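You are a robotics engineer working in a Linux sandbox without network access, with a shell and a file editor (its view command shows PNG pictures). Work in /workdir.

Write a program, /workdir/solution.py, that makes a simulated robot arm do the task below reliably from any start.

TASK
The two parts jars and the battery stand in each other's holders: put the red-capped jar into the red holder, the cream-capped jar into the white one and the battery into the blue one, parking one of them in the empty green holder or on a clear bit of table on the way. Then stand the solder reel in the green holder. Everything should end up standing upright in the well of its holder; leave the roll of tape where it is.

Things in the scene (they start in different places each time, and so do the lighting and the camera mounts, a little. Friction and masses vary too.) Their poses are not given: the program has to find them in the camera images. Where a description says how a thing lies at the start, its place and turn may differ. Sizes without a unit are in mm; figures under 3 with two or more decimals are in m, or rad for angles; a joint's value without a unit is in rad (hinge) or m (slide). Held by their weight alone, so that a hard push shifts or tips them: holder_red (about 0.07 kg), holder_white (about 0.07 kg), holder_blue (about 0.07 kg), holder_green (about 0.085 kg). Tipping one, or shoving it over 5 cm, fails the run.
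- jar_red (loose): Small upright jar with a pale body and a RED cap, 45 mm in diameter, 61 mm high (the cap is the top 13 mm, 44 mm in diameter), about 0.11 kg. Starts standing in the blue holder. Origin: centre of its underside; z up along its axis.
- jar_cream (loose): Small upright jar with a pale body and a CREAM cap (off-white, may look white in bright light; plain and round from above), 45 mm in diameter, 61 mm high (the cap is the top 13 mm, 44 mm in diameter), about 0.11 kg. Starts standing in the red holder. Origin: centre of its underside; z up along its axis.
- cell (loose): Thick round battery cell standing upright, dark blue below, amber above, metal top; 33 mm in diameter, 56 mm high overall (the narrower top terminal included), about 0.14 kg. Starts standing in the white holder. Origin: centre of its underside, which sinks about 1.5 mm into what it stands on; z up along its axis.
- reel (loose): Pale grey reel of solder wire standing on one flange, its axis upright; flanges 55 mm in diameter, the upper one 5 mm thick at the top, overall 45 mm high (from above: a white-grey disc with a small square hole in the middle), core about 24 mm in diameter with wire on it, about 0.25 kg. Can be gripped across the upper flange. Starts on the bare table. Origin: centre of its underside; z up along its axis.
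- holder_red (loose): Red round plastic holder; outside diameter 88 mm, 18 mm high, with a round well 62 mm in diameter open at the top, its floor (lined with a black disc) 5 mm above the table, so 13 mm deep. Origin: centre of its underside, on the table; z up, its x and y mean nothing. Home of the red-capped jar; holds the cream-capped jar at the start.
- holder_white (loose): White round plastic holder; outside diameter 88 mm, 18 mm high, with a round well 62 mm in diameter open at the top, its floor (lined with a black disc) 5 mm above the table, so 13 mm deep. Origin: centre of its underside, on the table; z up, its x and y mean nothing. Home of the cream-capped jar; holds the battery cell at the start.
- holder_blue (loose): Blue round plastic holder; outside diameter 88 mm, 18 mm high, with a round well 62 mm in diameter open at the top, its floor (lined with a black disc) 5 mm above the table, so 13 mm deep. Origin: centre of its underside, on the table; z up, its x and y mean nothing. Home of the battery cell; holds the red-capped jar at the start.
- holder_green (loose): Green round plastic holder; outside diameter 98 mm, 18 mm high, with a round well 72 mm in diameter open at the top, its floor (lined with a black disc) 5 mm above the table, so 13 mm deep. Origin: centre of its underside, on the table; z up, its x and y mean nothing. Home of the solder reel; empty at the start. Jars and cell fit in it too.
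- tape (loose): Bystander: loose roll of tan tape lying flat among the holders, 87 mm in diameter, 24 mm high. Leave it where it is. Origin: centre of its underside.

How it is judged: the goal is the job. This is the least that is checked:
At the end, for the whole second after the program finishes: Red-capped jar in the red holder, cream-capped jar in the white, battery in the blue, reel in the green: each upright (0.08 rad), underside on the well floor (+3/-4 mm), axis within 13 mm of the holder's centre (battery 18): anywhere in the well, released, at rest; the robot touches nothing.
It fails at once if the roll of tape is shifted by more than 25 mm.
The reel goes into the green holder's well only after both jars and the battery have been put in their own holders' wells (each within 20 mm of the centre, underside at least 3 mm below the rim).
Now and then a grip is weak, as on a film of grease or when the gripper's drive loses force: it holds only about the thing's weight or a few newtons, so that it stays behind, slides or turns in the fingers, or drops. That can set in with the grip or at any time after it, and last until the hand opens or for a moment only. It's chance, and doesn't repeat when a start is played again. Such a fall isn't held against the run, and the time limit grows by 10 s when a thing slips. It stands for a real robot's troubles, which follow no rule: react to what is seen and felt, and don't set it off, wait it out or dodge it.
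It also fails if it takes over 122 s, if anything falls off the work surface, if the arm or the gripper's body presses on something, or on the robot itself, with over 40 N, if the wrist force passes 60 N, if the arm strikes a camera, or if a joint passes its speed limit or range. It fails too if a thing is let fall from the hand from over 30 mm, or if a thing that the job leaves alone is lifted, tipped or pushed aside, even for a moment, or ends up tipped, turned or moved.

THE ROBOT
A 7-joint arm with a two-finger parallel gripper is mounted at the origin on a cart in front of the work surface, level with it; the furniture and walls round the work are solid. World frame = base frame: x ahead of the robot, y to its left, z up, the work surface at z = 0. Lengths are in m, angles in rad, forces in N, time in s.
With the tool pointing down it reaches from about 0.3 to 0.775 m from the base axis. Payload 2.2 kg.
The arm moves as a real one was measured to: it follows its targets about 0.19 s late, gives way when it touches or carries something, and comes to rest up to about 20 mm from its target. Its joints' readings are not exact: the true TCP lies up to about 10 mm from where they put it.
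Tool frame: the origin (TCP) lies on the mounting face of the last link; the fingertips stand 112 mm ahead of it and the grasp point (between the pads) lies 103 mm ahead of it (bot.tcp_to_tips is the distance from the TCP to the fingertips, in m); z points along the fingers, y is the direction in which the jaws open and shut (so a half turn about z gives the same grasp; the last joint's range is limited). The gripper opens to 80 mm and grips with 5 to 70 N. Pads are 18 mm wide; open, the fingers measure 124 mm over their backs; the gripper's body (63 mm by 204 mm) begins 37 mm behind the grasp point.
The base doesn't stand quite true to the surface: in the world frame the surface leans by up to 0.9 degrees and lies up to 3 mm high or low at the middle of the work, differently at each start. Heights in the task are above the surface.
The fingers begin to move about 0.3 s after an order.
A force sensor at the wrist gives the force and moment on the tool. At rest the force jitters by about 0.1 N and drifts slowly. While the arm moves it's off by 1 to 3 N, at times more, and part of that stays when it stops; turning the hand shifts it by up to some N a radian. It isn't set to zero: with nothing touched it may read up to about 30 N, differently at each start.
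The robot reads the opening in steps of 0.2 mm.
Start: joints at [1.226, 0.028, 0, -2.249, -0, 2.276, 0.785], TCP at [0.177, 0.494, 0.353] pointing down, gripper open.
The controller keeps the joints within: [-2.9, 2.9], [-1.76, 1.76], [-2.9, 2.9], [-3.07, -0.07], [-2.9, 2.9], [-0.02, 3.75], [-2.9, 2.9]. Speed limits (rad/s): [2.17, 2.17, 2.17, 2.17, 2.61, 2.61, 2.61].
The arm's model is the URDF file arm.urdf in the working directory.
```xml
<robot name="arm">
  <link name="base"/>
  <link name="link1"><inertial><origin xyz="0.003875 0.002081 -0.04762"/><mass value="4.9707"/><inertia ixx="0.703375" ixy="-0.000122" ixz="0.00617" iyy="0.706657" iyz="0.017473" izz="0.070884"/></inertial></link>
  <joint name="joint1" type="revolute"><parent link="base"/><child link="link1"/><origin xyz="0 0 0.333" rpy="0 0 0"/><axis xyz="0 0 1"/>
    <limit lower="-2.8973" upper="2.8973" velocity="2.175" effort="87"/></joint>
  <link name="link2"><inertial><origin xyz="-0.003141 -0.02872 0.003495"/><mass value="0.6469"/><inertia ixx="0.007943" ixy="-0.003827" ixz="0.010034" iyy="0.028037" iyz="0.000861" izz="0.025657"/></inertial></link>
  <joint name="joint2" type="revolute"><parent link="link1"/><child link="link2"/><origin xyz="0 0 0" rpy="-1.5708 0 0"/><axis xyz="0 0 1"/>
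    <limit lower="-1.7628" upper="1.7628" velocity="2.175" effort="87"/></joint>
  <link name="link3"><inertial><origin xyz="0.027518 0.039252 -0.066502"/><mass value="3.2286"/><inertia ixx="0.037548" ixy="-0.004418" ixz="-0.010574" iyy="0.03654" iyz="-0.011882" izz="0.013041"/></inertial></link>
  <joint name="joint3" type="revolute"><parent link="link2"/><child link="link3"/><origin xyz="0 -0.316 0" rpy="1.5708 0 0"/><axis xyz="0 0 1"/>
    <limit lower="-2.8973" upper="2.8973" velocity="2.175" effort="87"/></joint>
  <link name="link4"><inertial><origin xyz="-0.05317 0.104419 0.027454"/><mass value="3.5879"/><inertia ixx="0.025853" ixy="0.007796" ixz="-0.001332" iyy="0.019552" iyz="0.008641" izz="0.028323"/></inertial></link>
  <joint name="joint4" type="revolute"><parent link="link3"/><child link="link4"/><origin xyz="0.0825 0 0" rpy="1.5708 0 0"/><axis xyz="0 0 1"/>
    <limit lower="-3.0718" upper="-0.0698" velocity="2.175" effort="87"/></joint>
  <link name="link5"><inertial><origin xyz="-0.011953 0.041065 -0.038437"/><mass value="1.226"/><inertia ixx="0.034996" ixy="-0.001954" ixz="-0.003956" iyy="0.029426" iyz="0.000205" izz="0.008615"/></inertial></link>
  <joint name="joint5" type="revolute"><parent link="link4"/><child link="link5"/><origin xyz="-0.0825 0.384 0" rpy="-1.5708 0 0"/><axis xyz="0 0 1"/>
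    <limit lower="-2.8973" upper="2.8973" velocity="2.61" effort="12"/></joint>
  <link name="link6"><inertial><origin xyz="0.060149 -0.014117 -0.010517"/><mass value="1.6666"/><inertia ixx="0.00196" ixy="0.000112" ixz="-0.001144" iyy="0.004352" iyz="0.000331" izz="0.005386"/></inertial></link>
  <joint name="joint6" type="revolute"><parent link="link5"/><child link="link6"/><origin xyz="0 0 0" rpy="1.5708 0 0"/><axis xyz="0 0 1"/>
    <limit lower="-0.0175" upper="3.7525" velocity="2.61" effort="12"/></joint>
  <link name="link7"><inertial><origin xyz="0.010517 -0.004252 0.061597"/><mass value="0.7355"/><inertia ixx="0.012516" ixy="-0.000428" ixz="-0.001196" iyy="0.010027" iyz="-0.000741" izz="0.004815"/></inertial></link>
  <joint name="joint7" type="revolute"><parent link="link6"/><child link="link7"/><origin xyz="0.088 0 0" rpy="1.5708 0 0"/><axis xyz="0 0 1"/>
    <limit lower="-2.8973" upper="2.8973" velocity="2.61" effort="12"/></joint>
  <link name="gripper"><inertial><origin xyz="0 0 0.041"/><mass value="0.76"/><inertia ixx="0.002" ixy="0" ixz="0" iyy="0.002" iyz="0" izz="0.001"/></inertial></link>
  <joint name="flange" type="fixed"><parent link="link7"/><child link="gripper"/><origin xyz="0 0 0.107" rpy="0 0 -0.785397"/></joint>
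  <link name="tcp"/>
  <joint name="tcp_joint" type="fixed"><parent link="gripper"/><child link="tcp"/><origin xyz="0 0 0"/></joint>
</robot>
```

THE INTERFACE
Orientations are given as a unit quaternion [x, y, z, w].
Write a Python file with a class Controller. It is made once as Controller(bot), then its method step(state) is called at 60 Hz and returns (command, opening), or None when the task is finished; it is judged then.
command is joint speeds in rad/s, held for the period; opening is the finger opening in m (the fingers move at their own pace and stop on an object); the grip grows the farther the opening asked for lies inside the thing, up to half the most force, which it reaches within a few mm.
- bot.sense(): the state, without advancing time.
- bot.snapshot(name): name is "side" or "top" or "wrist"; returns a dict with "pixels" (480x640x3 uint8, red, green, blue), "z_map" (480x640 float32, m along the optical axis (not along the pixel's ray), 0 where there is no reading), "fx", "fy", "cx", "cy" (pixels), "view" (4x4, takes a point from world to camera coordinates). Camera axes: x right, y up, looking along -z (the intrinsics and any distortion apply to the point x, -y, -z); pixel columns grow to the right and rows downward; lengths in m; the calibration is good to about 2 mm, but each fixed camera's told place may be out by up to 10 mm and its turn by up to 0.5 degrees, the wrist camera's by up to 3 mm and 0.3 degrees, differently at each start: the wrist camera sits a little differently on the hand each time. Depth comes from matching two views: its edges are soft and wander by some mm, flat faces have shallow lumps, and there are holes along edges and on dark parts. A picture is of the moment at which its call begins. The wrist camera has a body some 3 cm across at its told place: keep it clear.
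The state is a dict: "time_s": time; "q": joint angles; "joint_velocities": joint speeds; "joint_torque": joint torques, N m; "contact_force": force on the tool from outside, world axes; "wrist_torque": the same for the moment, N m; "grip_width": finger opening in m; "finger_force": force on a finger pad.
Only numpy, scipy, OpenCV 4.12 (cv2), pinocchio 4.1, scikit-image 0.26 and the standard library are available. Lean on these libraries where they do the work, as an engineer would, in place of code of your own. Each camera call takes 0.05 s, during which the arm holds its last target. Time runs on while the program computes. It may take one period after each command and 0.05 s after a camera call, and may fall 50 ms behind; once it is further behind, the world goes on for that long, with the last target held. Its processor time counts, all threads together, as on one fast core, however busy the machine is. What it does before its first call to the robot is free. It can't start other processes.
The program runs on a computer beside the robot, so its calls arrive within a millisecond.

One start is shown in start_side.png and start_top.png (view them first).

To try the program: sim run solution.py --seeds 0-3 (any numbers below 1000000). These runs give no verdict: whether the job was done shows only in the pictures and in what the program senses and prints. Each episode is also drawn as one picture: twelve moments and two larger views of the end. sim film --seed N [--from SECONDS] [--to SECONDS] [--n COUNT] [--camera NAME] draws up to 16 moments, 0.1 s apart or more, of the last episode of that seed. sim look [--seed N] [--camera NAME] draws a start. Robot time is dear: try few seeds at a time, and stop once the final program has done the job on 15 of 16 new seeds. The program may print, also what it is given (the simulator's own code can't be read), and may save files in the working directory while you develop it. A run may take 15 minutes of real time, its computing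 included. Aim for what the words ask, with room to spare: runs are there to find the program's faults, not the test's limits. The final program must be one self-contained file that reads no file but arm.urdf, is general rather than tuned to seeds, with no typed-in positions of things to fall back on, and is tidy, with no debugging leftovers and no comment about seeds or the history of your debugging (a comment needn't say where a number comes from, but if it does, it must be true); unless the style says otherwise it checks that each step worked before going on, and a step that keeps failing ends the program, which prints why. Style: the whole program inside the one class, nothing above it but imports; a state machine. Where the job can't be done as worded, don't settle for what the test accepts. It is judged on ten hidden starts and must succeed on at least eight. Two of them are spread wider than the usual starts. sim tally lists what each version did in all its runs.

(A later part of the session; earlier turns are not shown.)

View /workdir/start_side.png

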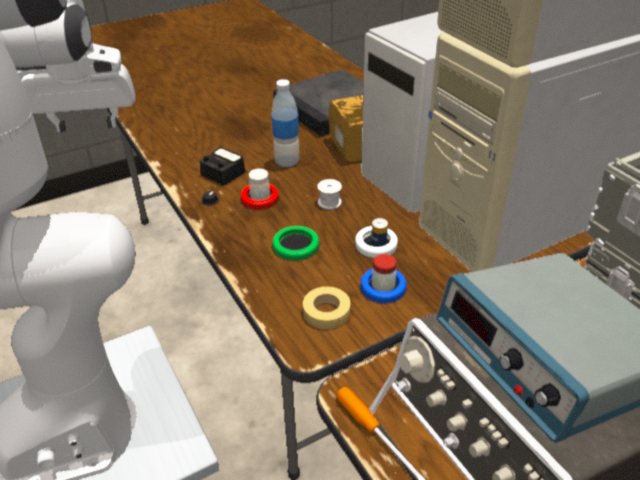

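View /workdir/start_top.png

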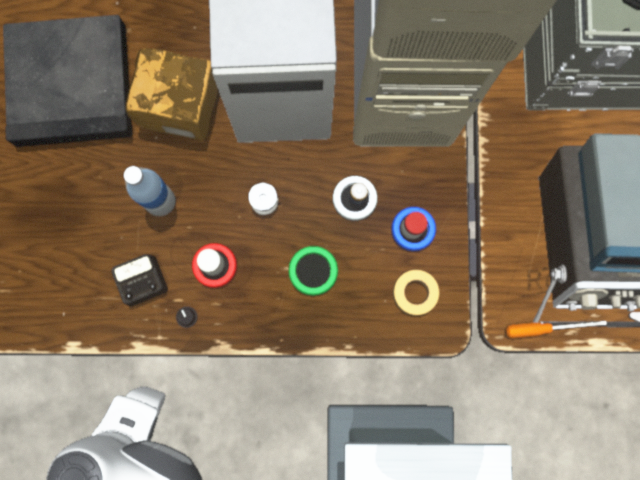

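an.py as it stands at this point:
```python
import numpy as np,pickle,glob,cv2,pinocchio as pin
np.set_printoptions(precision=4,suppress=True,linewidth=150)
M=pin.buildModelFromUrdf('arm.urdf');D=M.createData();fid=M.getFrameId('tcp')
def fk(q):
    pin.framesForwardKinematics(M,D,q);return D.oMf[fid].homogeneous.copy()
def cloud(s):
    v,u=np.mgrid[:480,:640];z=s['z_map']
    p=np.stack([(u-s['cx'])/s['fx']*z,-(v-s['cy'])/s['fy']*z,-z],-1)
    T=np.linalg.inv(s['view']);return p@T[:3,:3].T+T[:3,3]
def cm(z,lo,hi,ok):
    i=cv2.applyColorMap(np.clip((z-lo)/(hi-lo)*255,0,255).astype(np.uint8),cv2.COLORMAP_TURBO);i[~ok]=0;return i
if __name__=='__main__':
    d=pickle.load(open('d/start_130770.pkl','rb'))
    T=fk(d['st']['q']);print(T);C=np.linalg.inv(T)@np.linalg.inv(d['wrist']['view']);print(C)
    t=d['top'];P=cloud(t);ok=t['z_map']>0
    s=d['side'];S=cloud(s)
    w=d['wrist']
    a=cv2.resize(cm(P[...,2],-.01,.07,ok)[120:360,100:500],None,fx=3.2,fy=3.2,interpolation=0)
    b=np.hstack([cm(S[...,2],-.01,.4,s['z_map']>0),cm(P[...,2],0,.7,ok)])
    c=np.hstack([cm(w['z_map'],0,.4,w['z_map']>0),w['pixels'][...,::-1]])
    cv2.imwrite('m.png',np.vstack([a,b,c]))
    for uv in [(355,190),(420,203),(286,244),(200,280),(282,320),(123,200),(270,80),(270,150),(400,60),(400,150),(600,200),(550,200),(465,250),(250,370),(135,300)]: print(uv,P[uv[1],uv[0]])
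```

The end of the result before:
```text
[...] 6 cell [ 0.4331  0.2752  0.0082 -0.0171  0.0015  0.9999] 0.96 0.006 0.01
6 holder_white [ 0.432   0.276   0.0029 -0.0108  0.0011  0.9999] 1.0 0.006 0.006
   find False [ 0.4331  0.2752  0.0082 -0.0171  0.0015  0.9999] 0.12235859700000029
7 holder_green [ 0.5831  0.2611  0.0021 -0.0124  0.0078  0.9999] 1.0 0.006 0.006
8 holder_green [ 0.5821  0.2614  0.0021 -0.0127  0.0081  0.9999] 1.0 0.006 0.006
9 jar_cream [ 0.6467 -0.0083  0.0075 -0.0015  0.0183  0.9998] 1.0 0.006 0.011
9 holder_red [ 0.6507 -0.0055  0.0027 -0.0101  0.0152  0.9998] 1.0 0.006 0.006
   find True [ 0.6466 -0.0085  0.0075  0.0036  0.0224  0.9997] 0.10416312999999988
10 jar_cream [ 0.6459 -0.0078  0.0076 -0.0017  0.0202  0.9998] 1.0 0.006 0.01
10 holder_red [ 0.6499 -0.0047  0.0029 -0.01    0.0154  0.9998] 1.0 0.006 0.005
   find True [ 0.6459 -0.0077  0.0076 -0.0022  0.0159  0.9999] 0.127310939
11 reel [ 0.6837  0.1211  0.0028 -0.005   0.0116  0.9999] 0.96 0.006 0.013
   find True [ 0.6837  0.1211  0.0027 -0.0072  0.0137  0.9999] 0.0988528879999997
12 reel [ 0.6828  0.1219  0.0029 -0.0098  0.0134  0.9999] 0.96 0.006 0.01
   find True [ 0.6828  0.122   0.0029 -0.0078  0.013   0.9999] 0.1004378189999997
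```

```bash
cd /workdir; cat > rep.py <<'E'
import sys
from an import *
np.set_printoptions(precision=1)
log,shots,fits=pickle.load(open(f'd/run_{sys.argv[1]}.pkl','rb'))
gp=lambda q:(fk(q)@[0,0,.103,1])[:3]
i=0
while i<len(log):
    j=i
    while j<len(log) and log[j][1]==log[i][1]:j+=1
    L=log[i:j];E=np.array([gp(l[0]['q'])-gp(l[2]) for l in L])*1e3;F=np.array([l[0]['contact_force'] for l in L]);F=F-F[0]
    print('%5.1f %-8s %-9s %.1fs'%(L[0][0]['time_s'],L[0][1],L[0][5],L[-1][0]['time_s']-L[0][0]['time_s']),'xy %.1f z %.1f..%.1f'%(np.linalg.norm(E[:,:2],axis=1).max(),E[:,2].min(),E[:,2].max()),'end',E[-1],'F',abs(F).max(0),F[-1,2].round(1),'w %.1f f %.0f'%(L[-1][0]['grip_width']*1e3,L[-1][0]['finger_force']),gp(L[-1][0]['q'])*1e3)
    i=j
if len(sys.argv)>2:
  for t,s,n,a,b,sh in fits:
    if float(sys.argv[2])<=t<=float(sys.argv[3]):print('%5.1f'%t,s,n,b[0]*1e3,b[1]*100,'d',(b[0]-a[0])*1e3,round(sh,2))
E
python mkdev.py; sim run dev.py --seeds 4; python rep.py 130770 0 200
```

```text
seed 4: ran (61.91 s, 0.97 s of it while the program computed)
  peaks (forces smoothed over 0.04 s; joint_speed as a share of its limit): {'wrist_N': 8.22, 'joint_speed': 0.54}
  printed:
    Done after 60.4 s: everything stands in its holder.
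    tag 130770
    jar_red holder_red [ 1.2 -0.8  4.8] 0.015
    jar_cream holder_white [1.3 0.3 4.9] 0.005
    cell holder_blue [ 1.1 -1.   5.4] 0.016
    reel holder_green [1.  0.5 5.2] 0.008
seed 4 drawn, picture: /workdir/pics/film_6_4.png
1 run
  0.1 survey   None      3.2s xy 3.8 z -6.9..5.1 end [1.2 2.4 1.2] F [5.1 2.3 2.5] 1.5 w 79.9 f 0 [515.  220.2 301.2]
  3.4 choose   None      0.0s xy 2.8 z 1.8..1.8 end [1.3 2.5 1.8] F [0. 0. 0.] 0.0 w 79.9 f 0 [515.2 220.3 301.8]
  3.6 approach jar_red   1.5s xy 5.0 z -4.0..3.9 end [ 0.4  1.7 -2.5] F [1.8 3.3 3.3] -1.0 w 73.0 f 0 [517.1 425.8 124.9]
  5.1 grasp    jar_red   2.8s xy 4.8 z -3.7..2.3 end [ 0.8  0.9 -0.6] F [0.9 1.1 1.4] 0.1 w 44.4 f 35 [514.6 427.5  49.7]
  7.9 lift     jar_red   0.8s xy 1.7 z -2.5..3.2 end [-0.7 -0.5  2.6] F [1.6 1.3 2.1] -1.0 w 44.4 f 35 [513.  426.1  78.7]
  8.8 carry    jar_red   2.0s xy 4.6 z -5.3..3.3 end [0.3 2.5 1. ] F [2.5 1.9 1.5] -0.1 w 44.4 f 35 [588.9 262.6  76.5]
 10.8 lower    jar_red   2.6s xy 2.6 z -1.5..1.9 end [-0.2  0.3  1.6] F [2.  0.8 6. ] 2.8 w 44.4 f 35 [584.4 262.2  49.2]
 13.4 release  jar_red   1.6s xy 5.1 z -5.3..5.7 end [-1.5 -0.8  0.4] F [1.  2.2 3.8] -2.1 w 73.0 f 0 [582.7 261.4 129.7]
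 15.0 verify   jar_red   0.0s xy 1.7 z 0.4..0.4 end [-1.5 -0.8  0.4] F [0. 0. 0.] 0.0 w 73.0 f 0 [582.7 261.4 129.7]
 15.1 choose   jar_red   0.0s xy 1.7 z 0.4..0.4 end [-1.5 -0.8  0.4] F [0. 0. 0.] 0.0 w 73.0 f 0 [582.6 261.4 129.7]
 15.1 approach cell      1.3s xy 5.5 z -12.5..4.1 end [-1.7 -1.9 -1.7] F [2.8 1.1 1.3] -0.1 w 61.0 f 0 [435.4 270.9 123.8]
 16.5 grasp    cell      2.8s xy 5.4 z -2.2..1.9 end [ 0.8  0.9 -0.7] F [1.8 1.4 2.3] 0.3 w 32.4 f 35 [434.1 276.   46.7]
 19.3 lift     cell      1.1s xy 1.2 z -2.9..3.5 end [-0.9 -0.4  2.9] F [1.  1.1 1.7] -0.9 w 32.4 f 35 [432.5 274.7  75.3]
 20.5 carry    cell      2.2s xy 4.6 z -6.1..7.1 end [1.5 1.2 0.9] F [1.9 1.9 1.6] 0.6 w 32.4 f 35 [520.4 429.6  73.7]
 22.8 lower    cell      1.4s xy 2.2 z -2.3..2.1 end [-0.2 -0.8  1.1] F [1.  1.4 1.5] -1.0 w 32.4 f 35 [517.4 427.7  47.4]
 24.2 release  cell      1.6s xy 5.2 z -4.6..6.7 end [-1.2 -0.5  1.4] F [10.2  5.2 28.8] -27.1 w 61.0 f 0 [516.5 427.2 128.1]
 25.9 verify   cell      0.0s xy 1.3 z 1.3..1.3 end [-1.2 -0.5  1.3] F [0. 0. 0.] 0.0 w 61.0 f 0 [516.5 427.2 128.1]
 25.9 choose   cell      0.0s xy 1.4 z 0.9..0.9 end [-1.3 -0.6  0.9] F [0. 0. 0.] 0.0 w 61.0 f 0 [516.4 427.1 127.7]
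 25.9 approach jar_cream 2.3s xy 5.2 z -6.5..2.5 end [-1.3  1.1 -0.9] F [2.2 2.7 2. ] -0.5 w 73.0 f 0 [648.3  -7.2 131.7]
 28.3 grasp    jar_cream 2.1s xy 7.0 z -7.9..5.6 end [1.3 0.1 0. ] F [1.2 1.5 2.3] 0.2 w 44.4 f 35 [647.7  -7.3  50.2]
 30.5 lift     jar_cream 0.8s xy 2.2 z -4.4..2.8 end [-0.9  0.3  2.3] F [1.2 0.5 2.5] -1.0 w 44.4 f 35 [645.5  -7.1  79. ]
 31.4 carry    jar_cream 2.9s xy 3.0 z -7.0..3.7 end [-2.  -1.8 -1. ] F [2.  1.7 1.5] -0.1 w 44.4 f 35 [433.  274.5  75.6]
 34.3 lower    jar_cream 2.5s xy 2.8 z -1.1..3.6 end [0.5 0.1 1.7] F [ 2.   3.1 13.2] 4.3 w 44.4 f 35 [434.6 276.7  50.6]
 36.8 release  jar_cream 1.6s xy 5.5 z -7.2..3.7 end [-1.7 -0.8  0.9] F [1.5 1.1 4.2] -2.2 w 73.0 f 0 [432.2 275.8 131.5]
 38.5 verify   jar_cream 0.0s xy 1.9 z 0.8..0.8 end [-1.7 -0.9  0.8] F [0. 0. 0.] 0.0 w 73.0 f 0 [432.2 275.8 131.4]
 38.5 choose   jar_cream 0.0s xy 2.2 z 0.0..0.0 end [-2. -1.  0.] F [0. 0. 0.] 0.0 w 73.0 f 0 [431.9 275.6 130.6]
 38.5 approach jar_red   2.1s xy 5.4 z -8.0..9.6 end [-3.5 -0.8 -3.9] F [2.4 1.5 1.9] -1.5 w 73.0 f 0 [580.2 261.  126. ]
 40.6 grasp    jar_red   2.8s xy 7.4 z -6.6..2.3 end [ 1.1  0.4 -0.6] F [1.9 1.7 2.6] 0.8 w 44.4 f 35 [584.7 262.1  49.5]
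 43.4 lift     jar_red   0.9s xy 1.3 z -3.4..3.5 end [-1.1 -0.7  2.7] F [0.8 0.9 3.1] -1.5 w 44.4 f 35 [582.5 261.   78.7]
 44.4 carry    jar_red   2.5s xy 5.8 z -2.2..2.1 end [0.9 2.7 1. ] F [1.2 1.7 1.6] 0.0 w 44.4 f 35 [653.9  -2.1  76.9]
 46.9 lower    jar_red   1.4s xy 2.1 z -1.4..2.7 end [-0.3 -0.2  0.8] F [1.1 1.5 1.1] -0.2 w 44.4 f 35 [651.8  -4.6  50.4]
 48.3 release  jar_red   1.6s xy 5.2 z -4.2..6.5 end [-1.1  0.2  1.7] F [ 5.2  3.8 19.8] -18.0 w 73.0 f 0 [650.4  -4.3 131.4]
 49.9 verify   jar_red   0.0s xy 1.2 z 1.5..1.5 end [-1.2  0.2  1.5] F [0. 0. 0.] 0.0 w 73.0 f 0 [650.3  -4.3 131.2]
 50.0 choose   jar_red   0.0s xy 1.5 z 0.4..0.4 end [-1.5  0.2  0.4] F [0. 0. 0.] 0.0 w 73.0 f 0 [650.   -4.3 130.1]
 50.0 approach reel      1.2s xy 8.0 z -9.4..6.9 end [ 0.3 -2.  -3.6] F [1.4 2.3 3.5] -1.5 w 79.9 f 0 [671.2 123.6 119.3]
 51.3 grasp    reel      2.0s xy 2.2 z -1.9..2.8 end [ 1.   0.5 -0.5] F [1.5 2.  3.3] 1.9 w 50.9 f 30 [684.2 123.5  42.7]
 53.3 lift     reel      0.9s xy 2.4 z -6.4..1.1 end [-0.6 -0.8  1. ] F [1.8 0.9 5.9] -4.3 w 51.0 f 31 [682.6 122.2  73.7]
 54.2 carry    reel      2.1s xy 4.7 z -4.3..3.3 end [0.4 0.1 1.3] F [1.9 1.6 1.6] 0.3 w 51.0 f 31 [585.3 261.3  74.3]
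 56.4 lower    reel      2.4s xy 1.6 z -0.4..2.6 end [0.3 0.1 1.7] F [1.2 0.7 4. ] 3.8 w 50.4 f 30 [584.3 262.4  47.5]
 58.7 release  reel      1.6s xy 5.4 z -5.7..4.7 end [-2.  -1.9  0.8] F [1.6 1.8 3.3] -1.4 w 79.9 f 0 [567.3 264.6 126.7]
 60.4 verify   reel      0.0s xy 2.8 z 0.8..0.8 end [-2.  -2.   0.8] F [0. 0. 0.] 0.0 w 79.9 f 0 [567.3 264.5 126.7]
 60.4 choose   reel      0.0s xy 2.5 z 0.9..0.9 end [-1.7 -1.9  0.9] F [0. 0. 0.] 0.0 w 79.9 f 0 [567.6 264.6 126.8]
 60.4          reel      0.0s xy 2.4 z 0.9..0.9 end [-1.6 -1.7  0.9] F [0. 0. 0.] 0.0 w 79.9 f 0 [567.6 264.7 126.9]
  3.4 survey holder_red [653.7  -5.3   4.8] [ -1.2   0.7 100. ] d [-0.3 -1.3 -0.3] 0.87
  3.4 survey holder_white [435.2 273.2   0.5] [ -1.2   0.7 100. ] d [-2.8  1.2 -0.2] 0.99
  3.4 survey holder_blue [519.4 426.5   0.5] [ -1.2   0.7 100. ] d [ 1.4  2.5 -0.1] 0.97
  3.4 survey holder_green [586.2 260.1   2.1] [ -1.2   0.7 100. ] d [ 0.2  0.1 -0.4] 0.96
  3.4 survey jar_red [518.2 422.6   4.5] [-3.5  3.6 99.9] d [ 0.2 -1.4 -1.1] 0.99
  3.4 survey jar_cream [649.6  -8.3   9.6] [  0.   -0.1 100. ] d [-0.4  3.7 -0.5] 0.97
  3.4 survey cell [437.6 271.2   6. ] [-1.5  3.9 99.9] d [-0.4 -0.8  0.4] 0.94
  3.4 survey reel [686.5 120.9   4.6] [ -0.7   1.7 100. ] d [-3.5  0.9 -0.1] 0.95
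  5.1 approach jar_red [514.  426.3   7.3] [ -0.7   0.6 100. ] d [-4.2  3.7  2.8] 0.99
  5.1 approach holder_blue [516.5 428.6   2.5] [ -1.4   0.3 100. ] d [-3.   2.1  2.1] 1.0
  8.8 lift jar_red [ 2.6 -0.  42.4] [  -0.3    0.3 -100. ] d [1.9 1.1 0. ] 1.0
  9.3 carry jar_red [ 2.5 -0.1 42.3] [  -0.1    0.4 -100. ] d [-0.1 -0.1 -0.1] 0.96
  9.8 carry jar_red [ 2.5 -0.1 42.3] [  -0.1    0.1 -100. ] d [ 0.   0.1 -0. ] 1.0
 10.3 carry jar_red [ 2.5 -0.2 42.3] [  -0.1    0.6 -100. ] d [ 0.  -0.1  0. ] 1.0
 10.8 lower jar_red [ 2.5 -0.1 42.4] [  -0.2    0.4 -100. ] d [0.  0.  0.1] 1.0
 10.8 lower holder_green [582.2 261.8   2.2] [ -1.4   0.8 100. ] d [-4.   1.8  0.1] 1.0
 15.1 verify jar_red [583.8 261.4   6.9] [ -0.4   1.  100. ] d [ 1.8 -0.7  0.1] 1.0
 15.1 verify holder_green [583.1 261.3   2.2] [ -1.3   0.8 100. ] d [ 0.9 -0.5 -0.1] 1.0
 16.5 approach cell [433.5 274.8   8. ] [ -0.2   0.8 100. ] d [-4.2  3.6  2. ] 0.96
 16.5 approach holder_white [432.5 275.6   2.5] [ -1.1   0.2 100. ] d [-2.7  2.4  2.1] 1.0
 20.5 lift cell [ 2.2  0.3 39.3] [   0.4   -0.8 -100. ] d [1.5 1.5 0.5] 1.0
 21.0 carry cell [ 2.2 -0.1 39.3] [   0.5    0.3 -100. ] d [-0.  -0.4  0. ] 1.0
 21.5 carry cell [ 2.2  0.1 39.2] [   0.3   -0.5 -100. ] d [ 0.   0.2 -0. ] 1.0
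 22.0 carry cell [ 2.2  0.  39.3] [   0.6   -0.1 -100. ] d [-0.1 -0.1  0.1] 0.96
 22.8 lower cell [ 2.2  0.4 39.3] [   0.5   -1.2 -100. ] d [ 0.   0.4 -0.1] 1.0
 22.8 lower holder_blue [515.2 428.8   2.6] [ -1.5   0.4 100. ] d [-1.3  0.2  0.1] 1.0
 25.9 verify cell [517.4 427.6   8. ] [ -1.3   1.  100. ] d [ 2.4 -0.4  0.4] 0.96
 25.9 verify holder_blue [516.3 428.6   2.5] [ -1.5   0.3 100. ] d [ 1.2 -0.2 -0.1] 1.0
 28.3 approach jar_cream [646.5  -8.1   7.1] [ -0.1   1.6 100. ] d [-3.1  0.2 -2.4] 1.0
 28.3 approach holder_red [650.2  -5.    2.3] [ -1.    1.6 100. ] d [-3.5  0.3 -2.5] 1.0
 31.4 lift jar_cream [ 2.8 -0.7 43.1] [  -0.7    1.8 -100. ] d [1.5 0.2 0.1] 1.0
 31.9 carry jar_cream [ 2.9 -0.5 43.2] [  -0.8    1.5 -100. ] d [0.  0.2 0.1] 0.99
 32.4 carry jar_cream [ 2.8 -0.5 43.1] [  -0.7    1.6 -100. ] d [-0.1 -0.  -0. ] 1.0
 32.9 carry jar_cream [ 2.9 -0.6 43.1] [  -0.8    1.8 -100. ] d [ 0.1 -0.1 -0.1] 1.0
 33.4 carry jar_cream [ 2.7 -0.8 43.1] [  -0.5    2.1 -100. ] d [-0.2 -0.2 -0. ] 1.0
 33.8 carry jar_cream [ 2.8 -0.7 43.1] [  -0.8    1.9 -100. ] d [0.1 0.1 0. ] 1.0
 34.3 lower jar_cream [ 2.8 -0.6 43.1] [  -0.7    1.6 -100. ] d [-0.1  0.1 -0. ] 1.0
 34.3 lower holder_white [431.6 275.9   2.8] [ -1.1   0.2 100. ] d [-0.8  0.3  0.3] 1.0
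 38.5 verify jar_cream [433.8 276.2   7.4] [ -0.3   0.3 100. ] d [ 1.6  0.1 -0.1] 1.0
 38.5 verify holder_white [432.6 275.9   2.5] [ -1.1   0.2 100. ] d [ 0.9  0.  -0.3] 1.0
 40.6 approach jar_red [583.8 261.2   7. ] [ -0.4   1.2 100. ] d [-0.1 -0.2  0.1] 1.0
 40.6 approach holder_green [583.1 261.5   2.2] [ -1.3   0.8 100. ] d [-0.   0.1  0. ] 0.99
 44.4 lift jar_red [ 2.9 -0.2 42.6] [  -0.1    0.7 -100. ] d [1.9 0.8 0.2] 1.0
 44.9 carry jar_red [ 2.9 -0.3 42.6] [  -0.2    0.8 -100. ] d [ 0.  -0.1  0. ] 1.0
 45.4 carry jar_red [ 2.9 -0.4 42.6] [  -0.3    1.1 -100. ] d [ 0.  -0.1 -0.1] 1.0
 45.9 carry jar_red [ 2.9 -0.4 42.6] [  -0.2    1.1 -100. ] d [0.  0.1 0.1] 1.0
 46.3 carry jar_red [ 3.  -0.2 42.6] [  -0.4    0.4 -100. ] d [ 0.   0.2 -0.1] 1.0
 46.9 lower jar_red [ 2.9 -0.1 42.6] [  -0.2    0.6 -100. ] d [-0.  0.  0.] 1.0
 46.9 lower holder_red [649.3  -4.5   2.5] [ -1.    1.6 100. ] d [-0.9  0.6  0.2] 1.0
 50.0 verify jar_red [651.3  -5.8   7.1] [ -0.1   1.5 100. ] d [ 2.3 -1.2  0. ] 1.0
 50.0 verify holder_red [650.1  -5.1   2.3] [ -1.    1.6 100. ] d [ 0.8 -0.6 -0.2] 1.0
 51.3 approach reel [683.5 122.4   3.2] [ -0.8   1.3 100. ] d [-3.   1.6 -1.4] 0.97
 54.2 lift reel [ 9.4 -0.2 38.7] [-19.    1.2 -98.2] d [1.1 1.1 0. ] 0.98
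 54.8 carry reel [ 9.4 -0.3 38.7] [-19.    1.2 -98.2] d [-0.1 -0.1  0. ] 0.98
 55.2 carry reel [ 9.3 -0.4 38.7] [-18.7   1.2 -98.2] d [-0.1 -0.1 -0. ] 0.97
 55.7 carry reel [ 9.5 -0.2 38.6] [-19.4   0.8 -98.1] d [ 0.3  0.1 -0. ] 0.98
 56.4 lower reel [ 9.4 -0.3 38.7] [-19.3   1.2 -98.1] d [-0.1 -0.   0. ] 0.97
 56.4 lower holder_green [582.3 262.5   3. ] [ -1.2   0.4 100. ] d [-0.8  1.   0.8] 1.0
 60.4 verify reel [584.2 263.2   8.2] [ -0.5   0.6 100. ] d [1.5 0.5 0.5] 0.97
 60.4 verify holder_green [583.1 262.8   3.1] [ -1.2   0.4 100. ] d [0.9 0.3 0. ] 1.0
```

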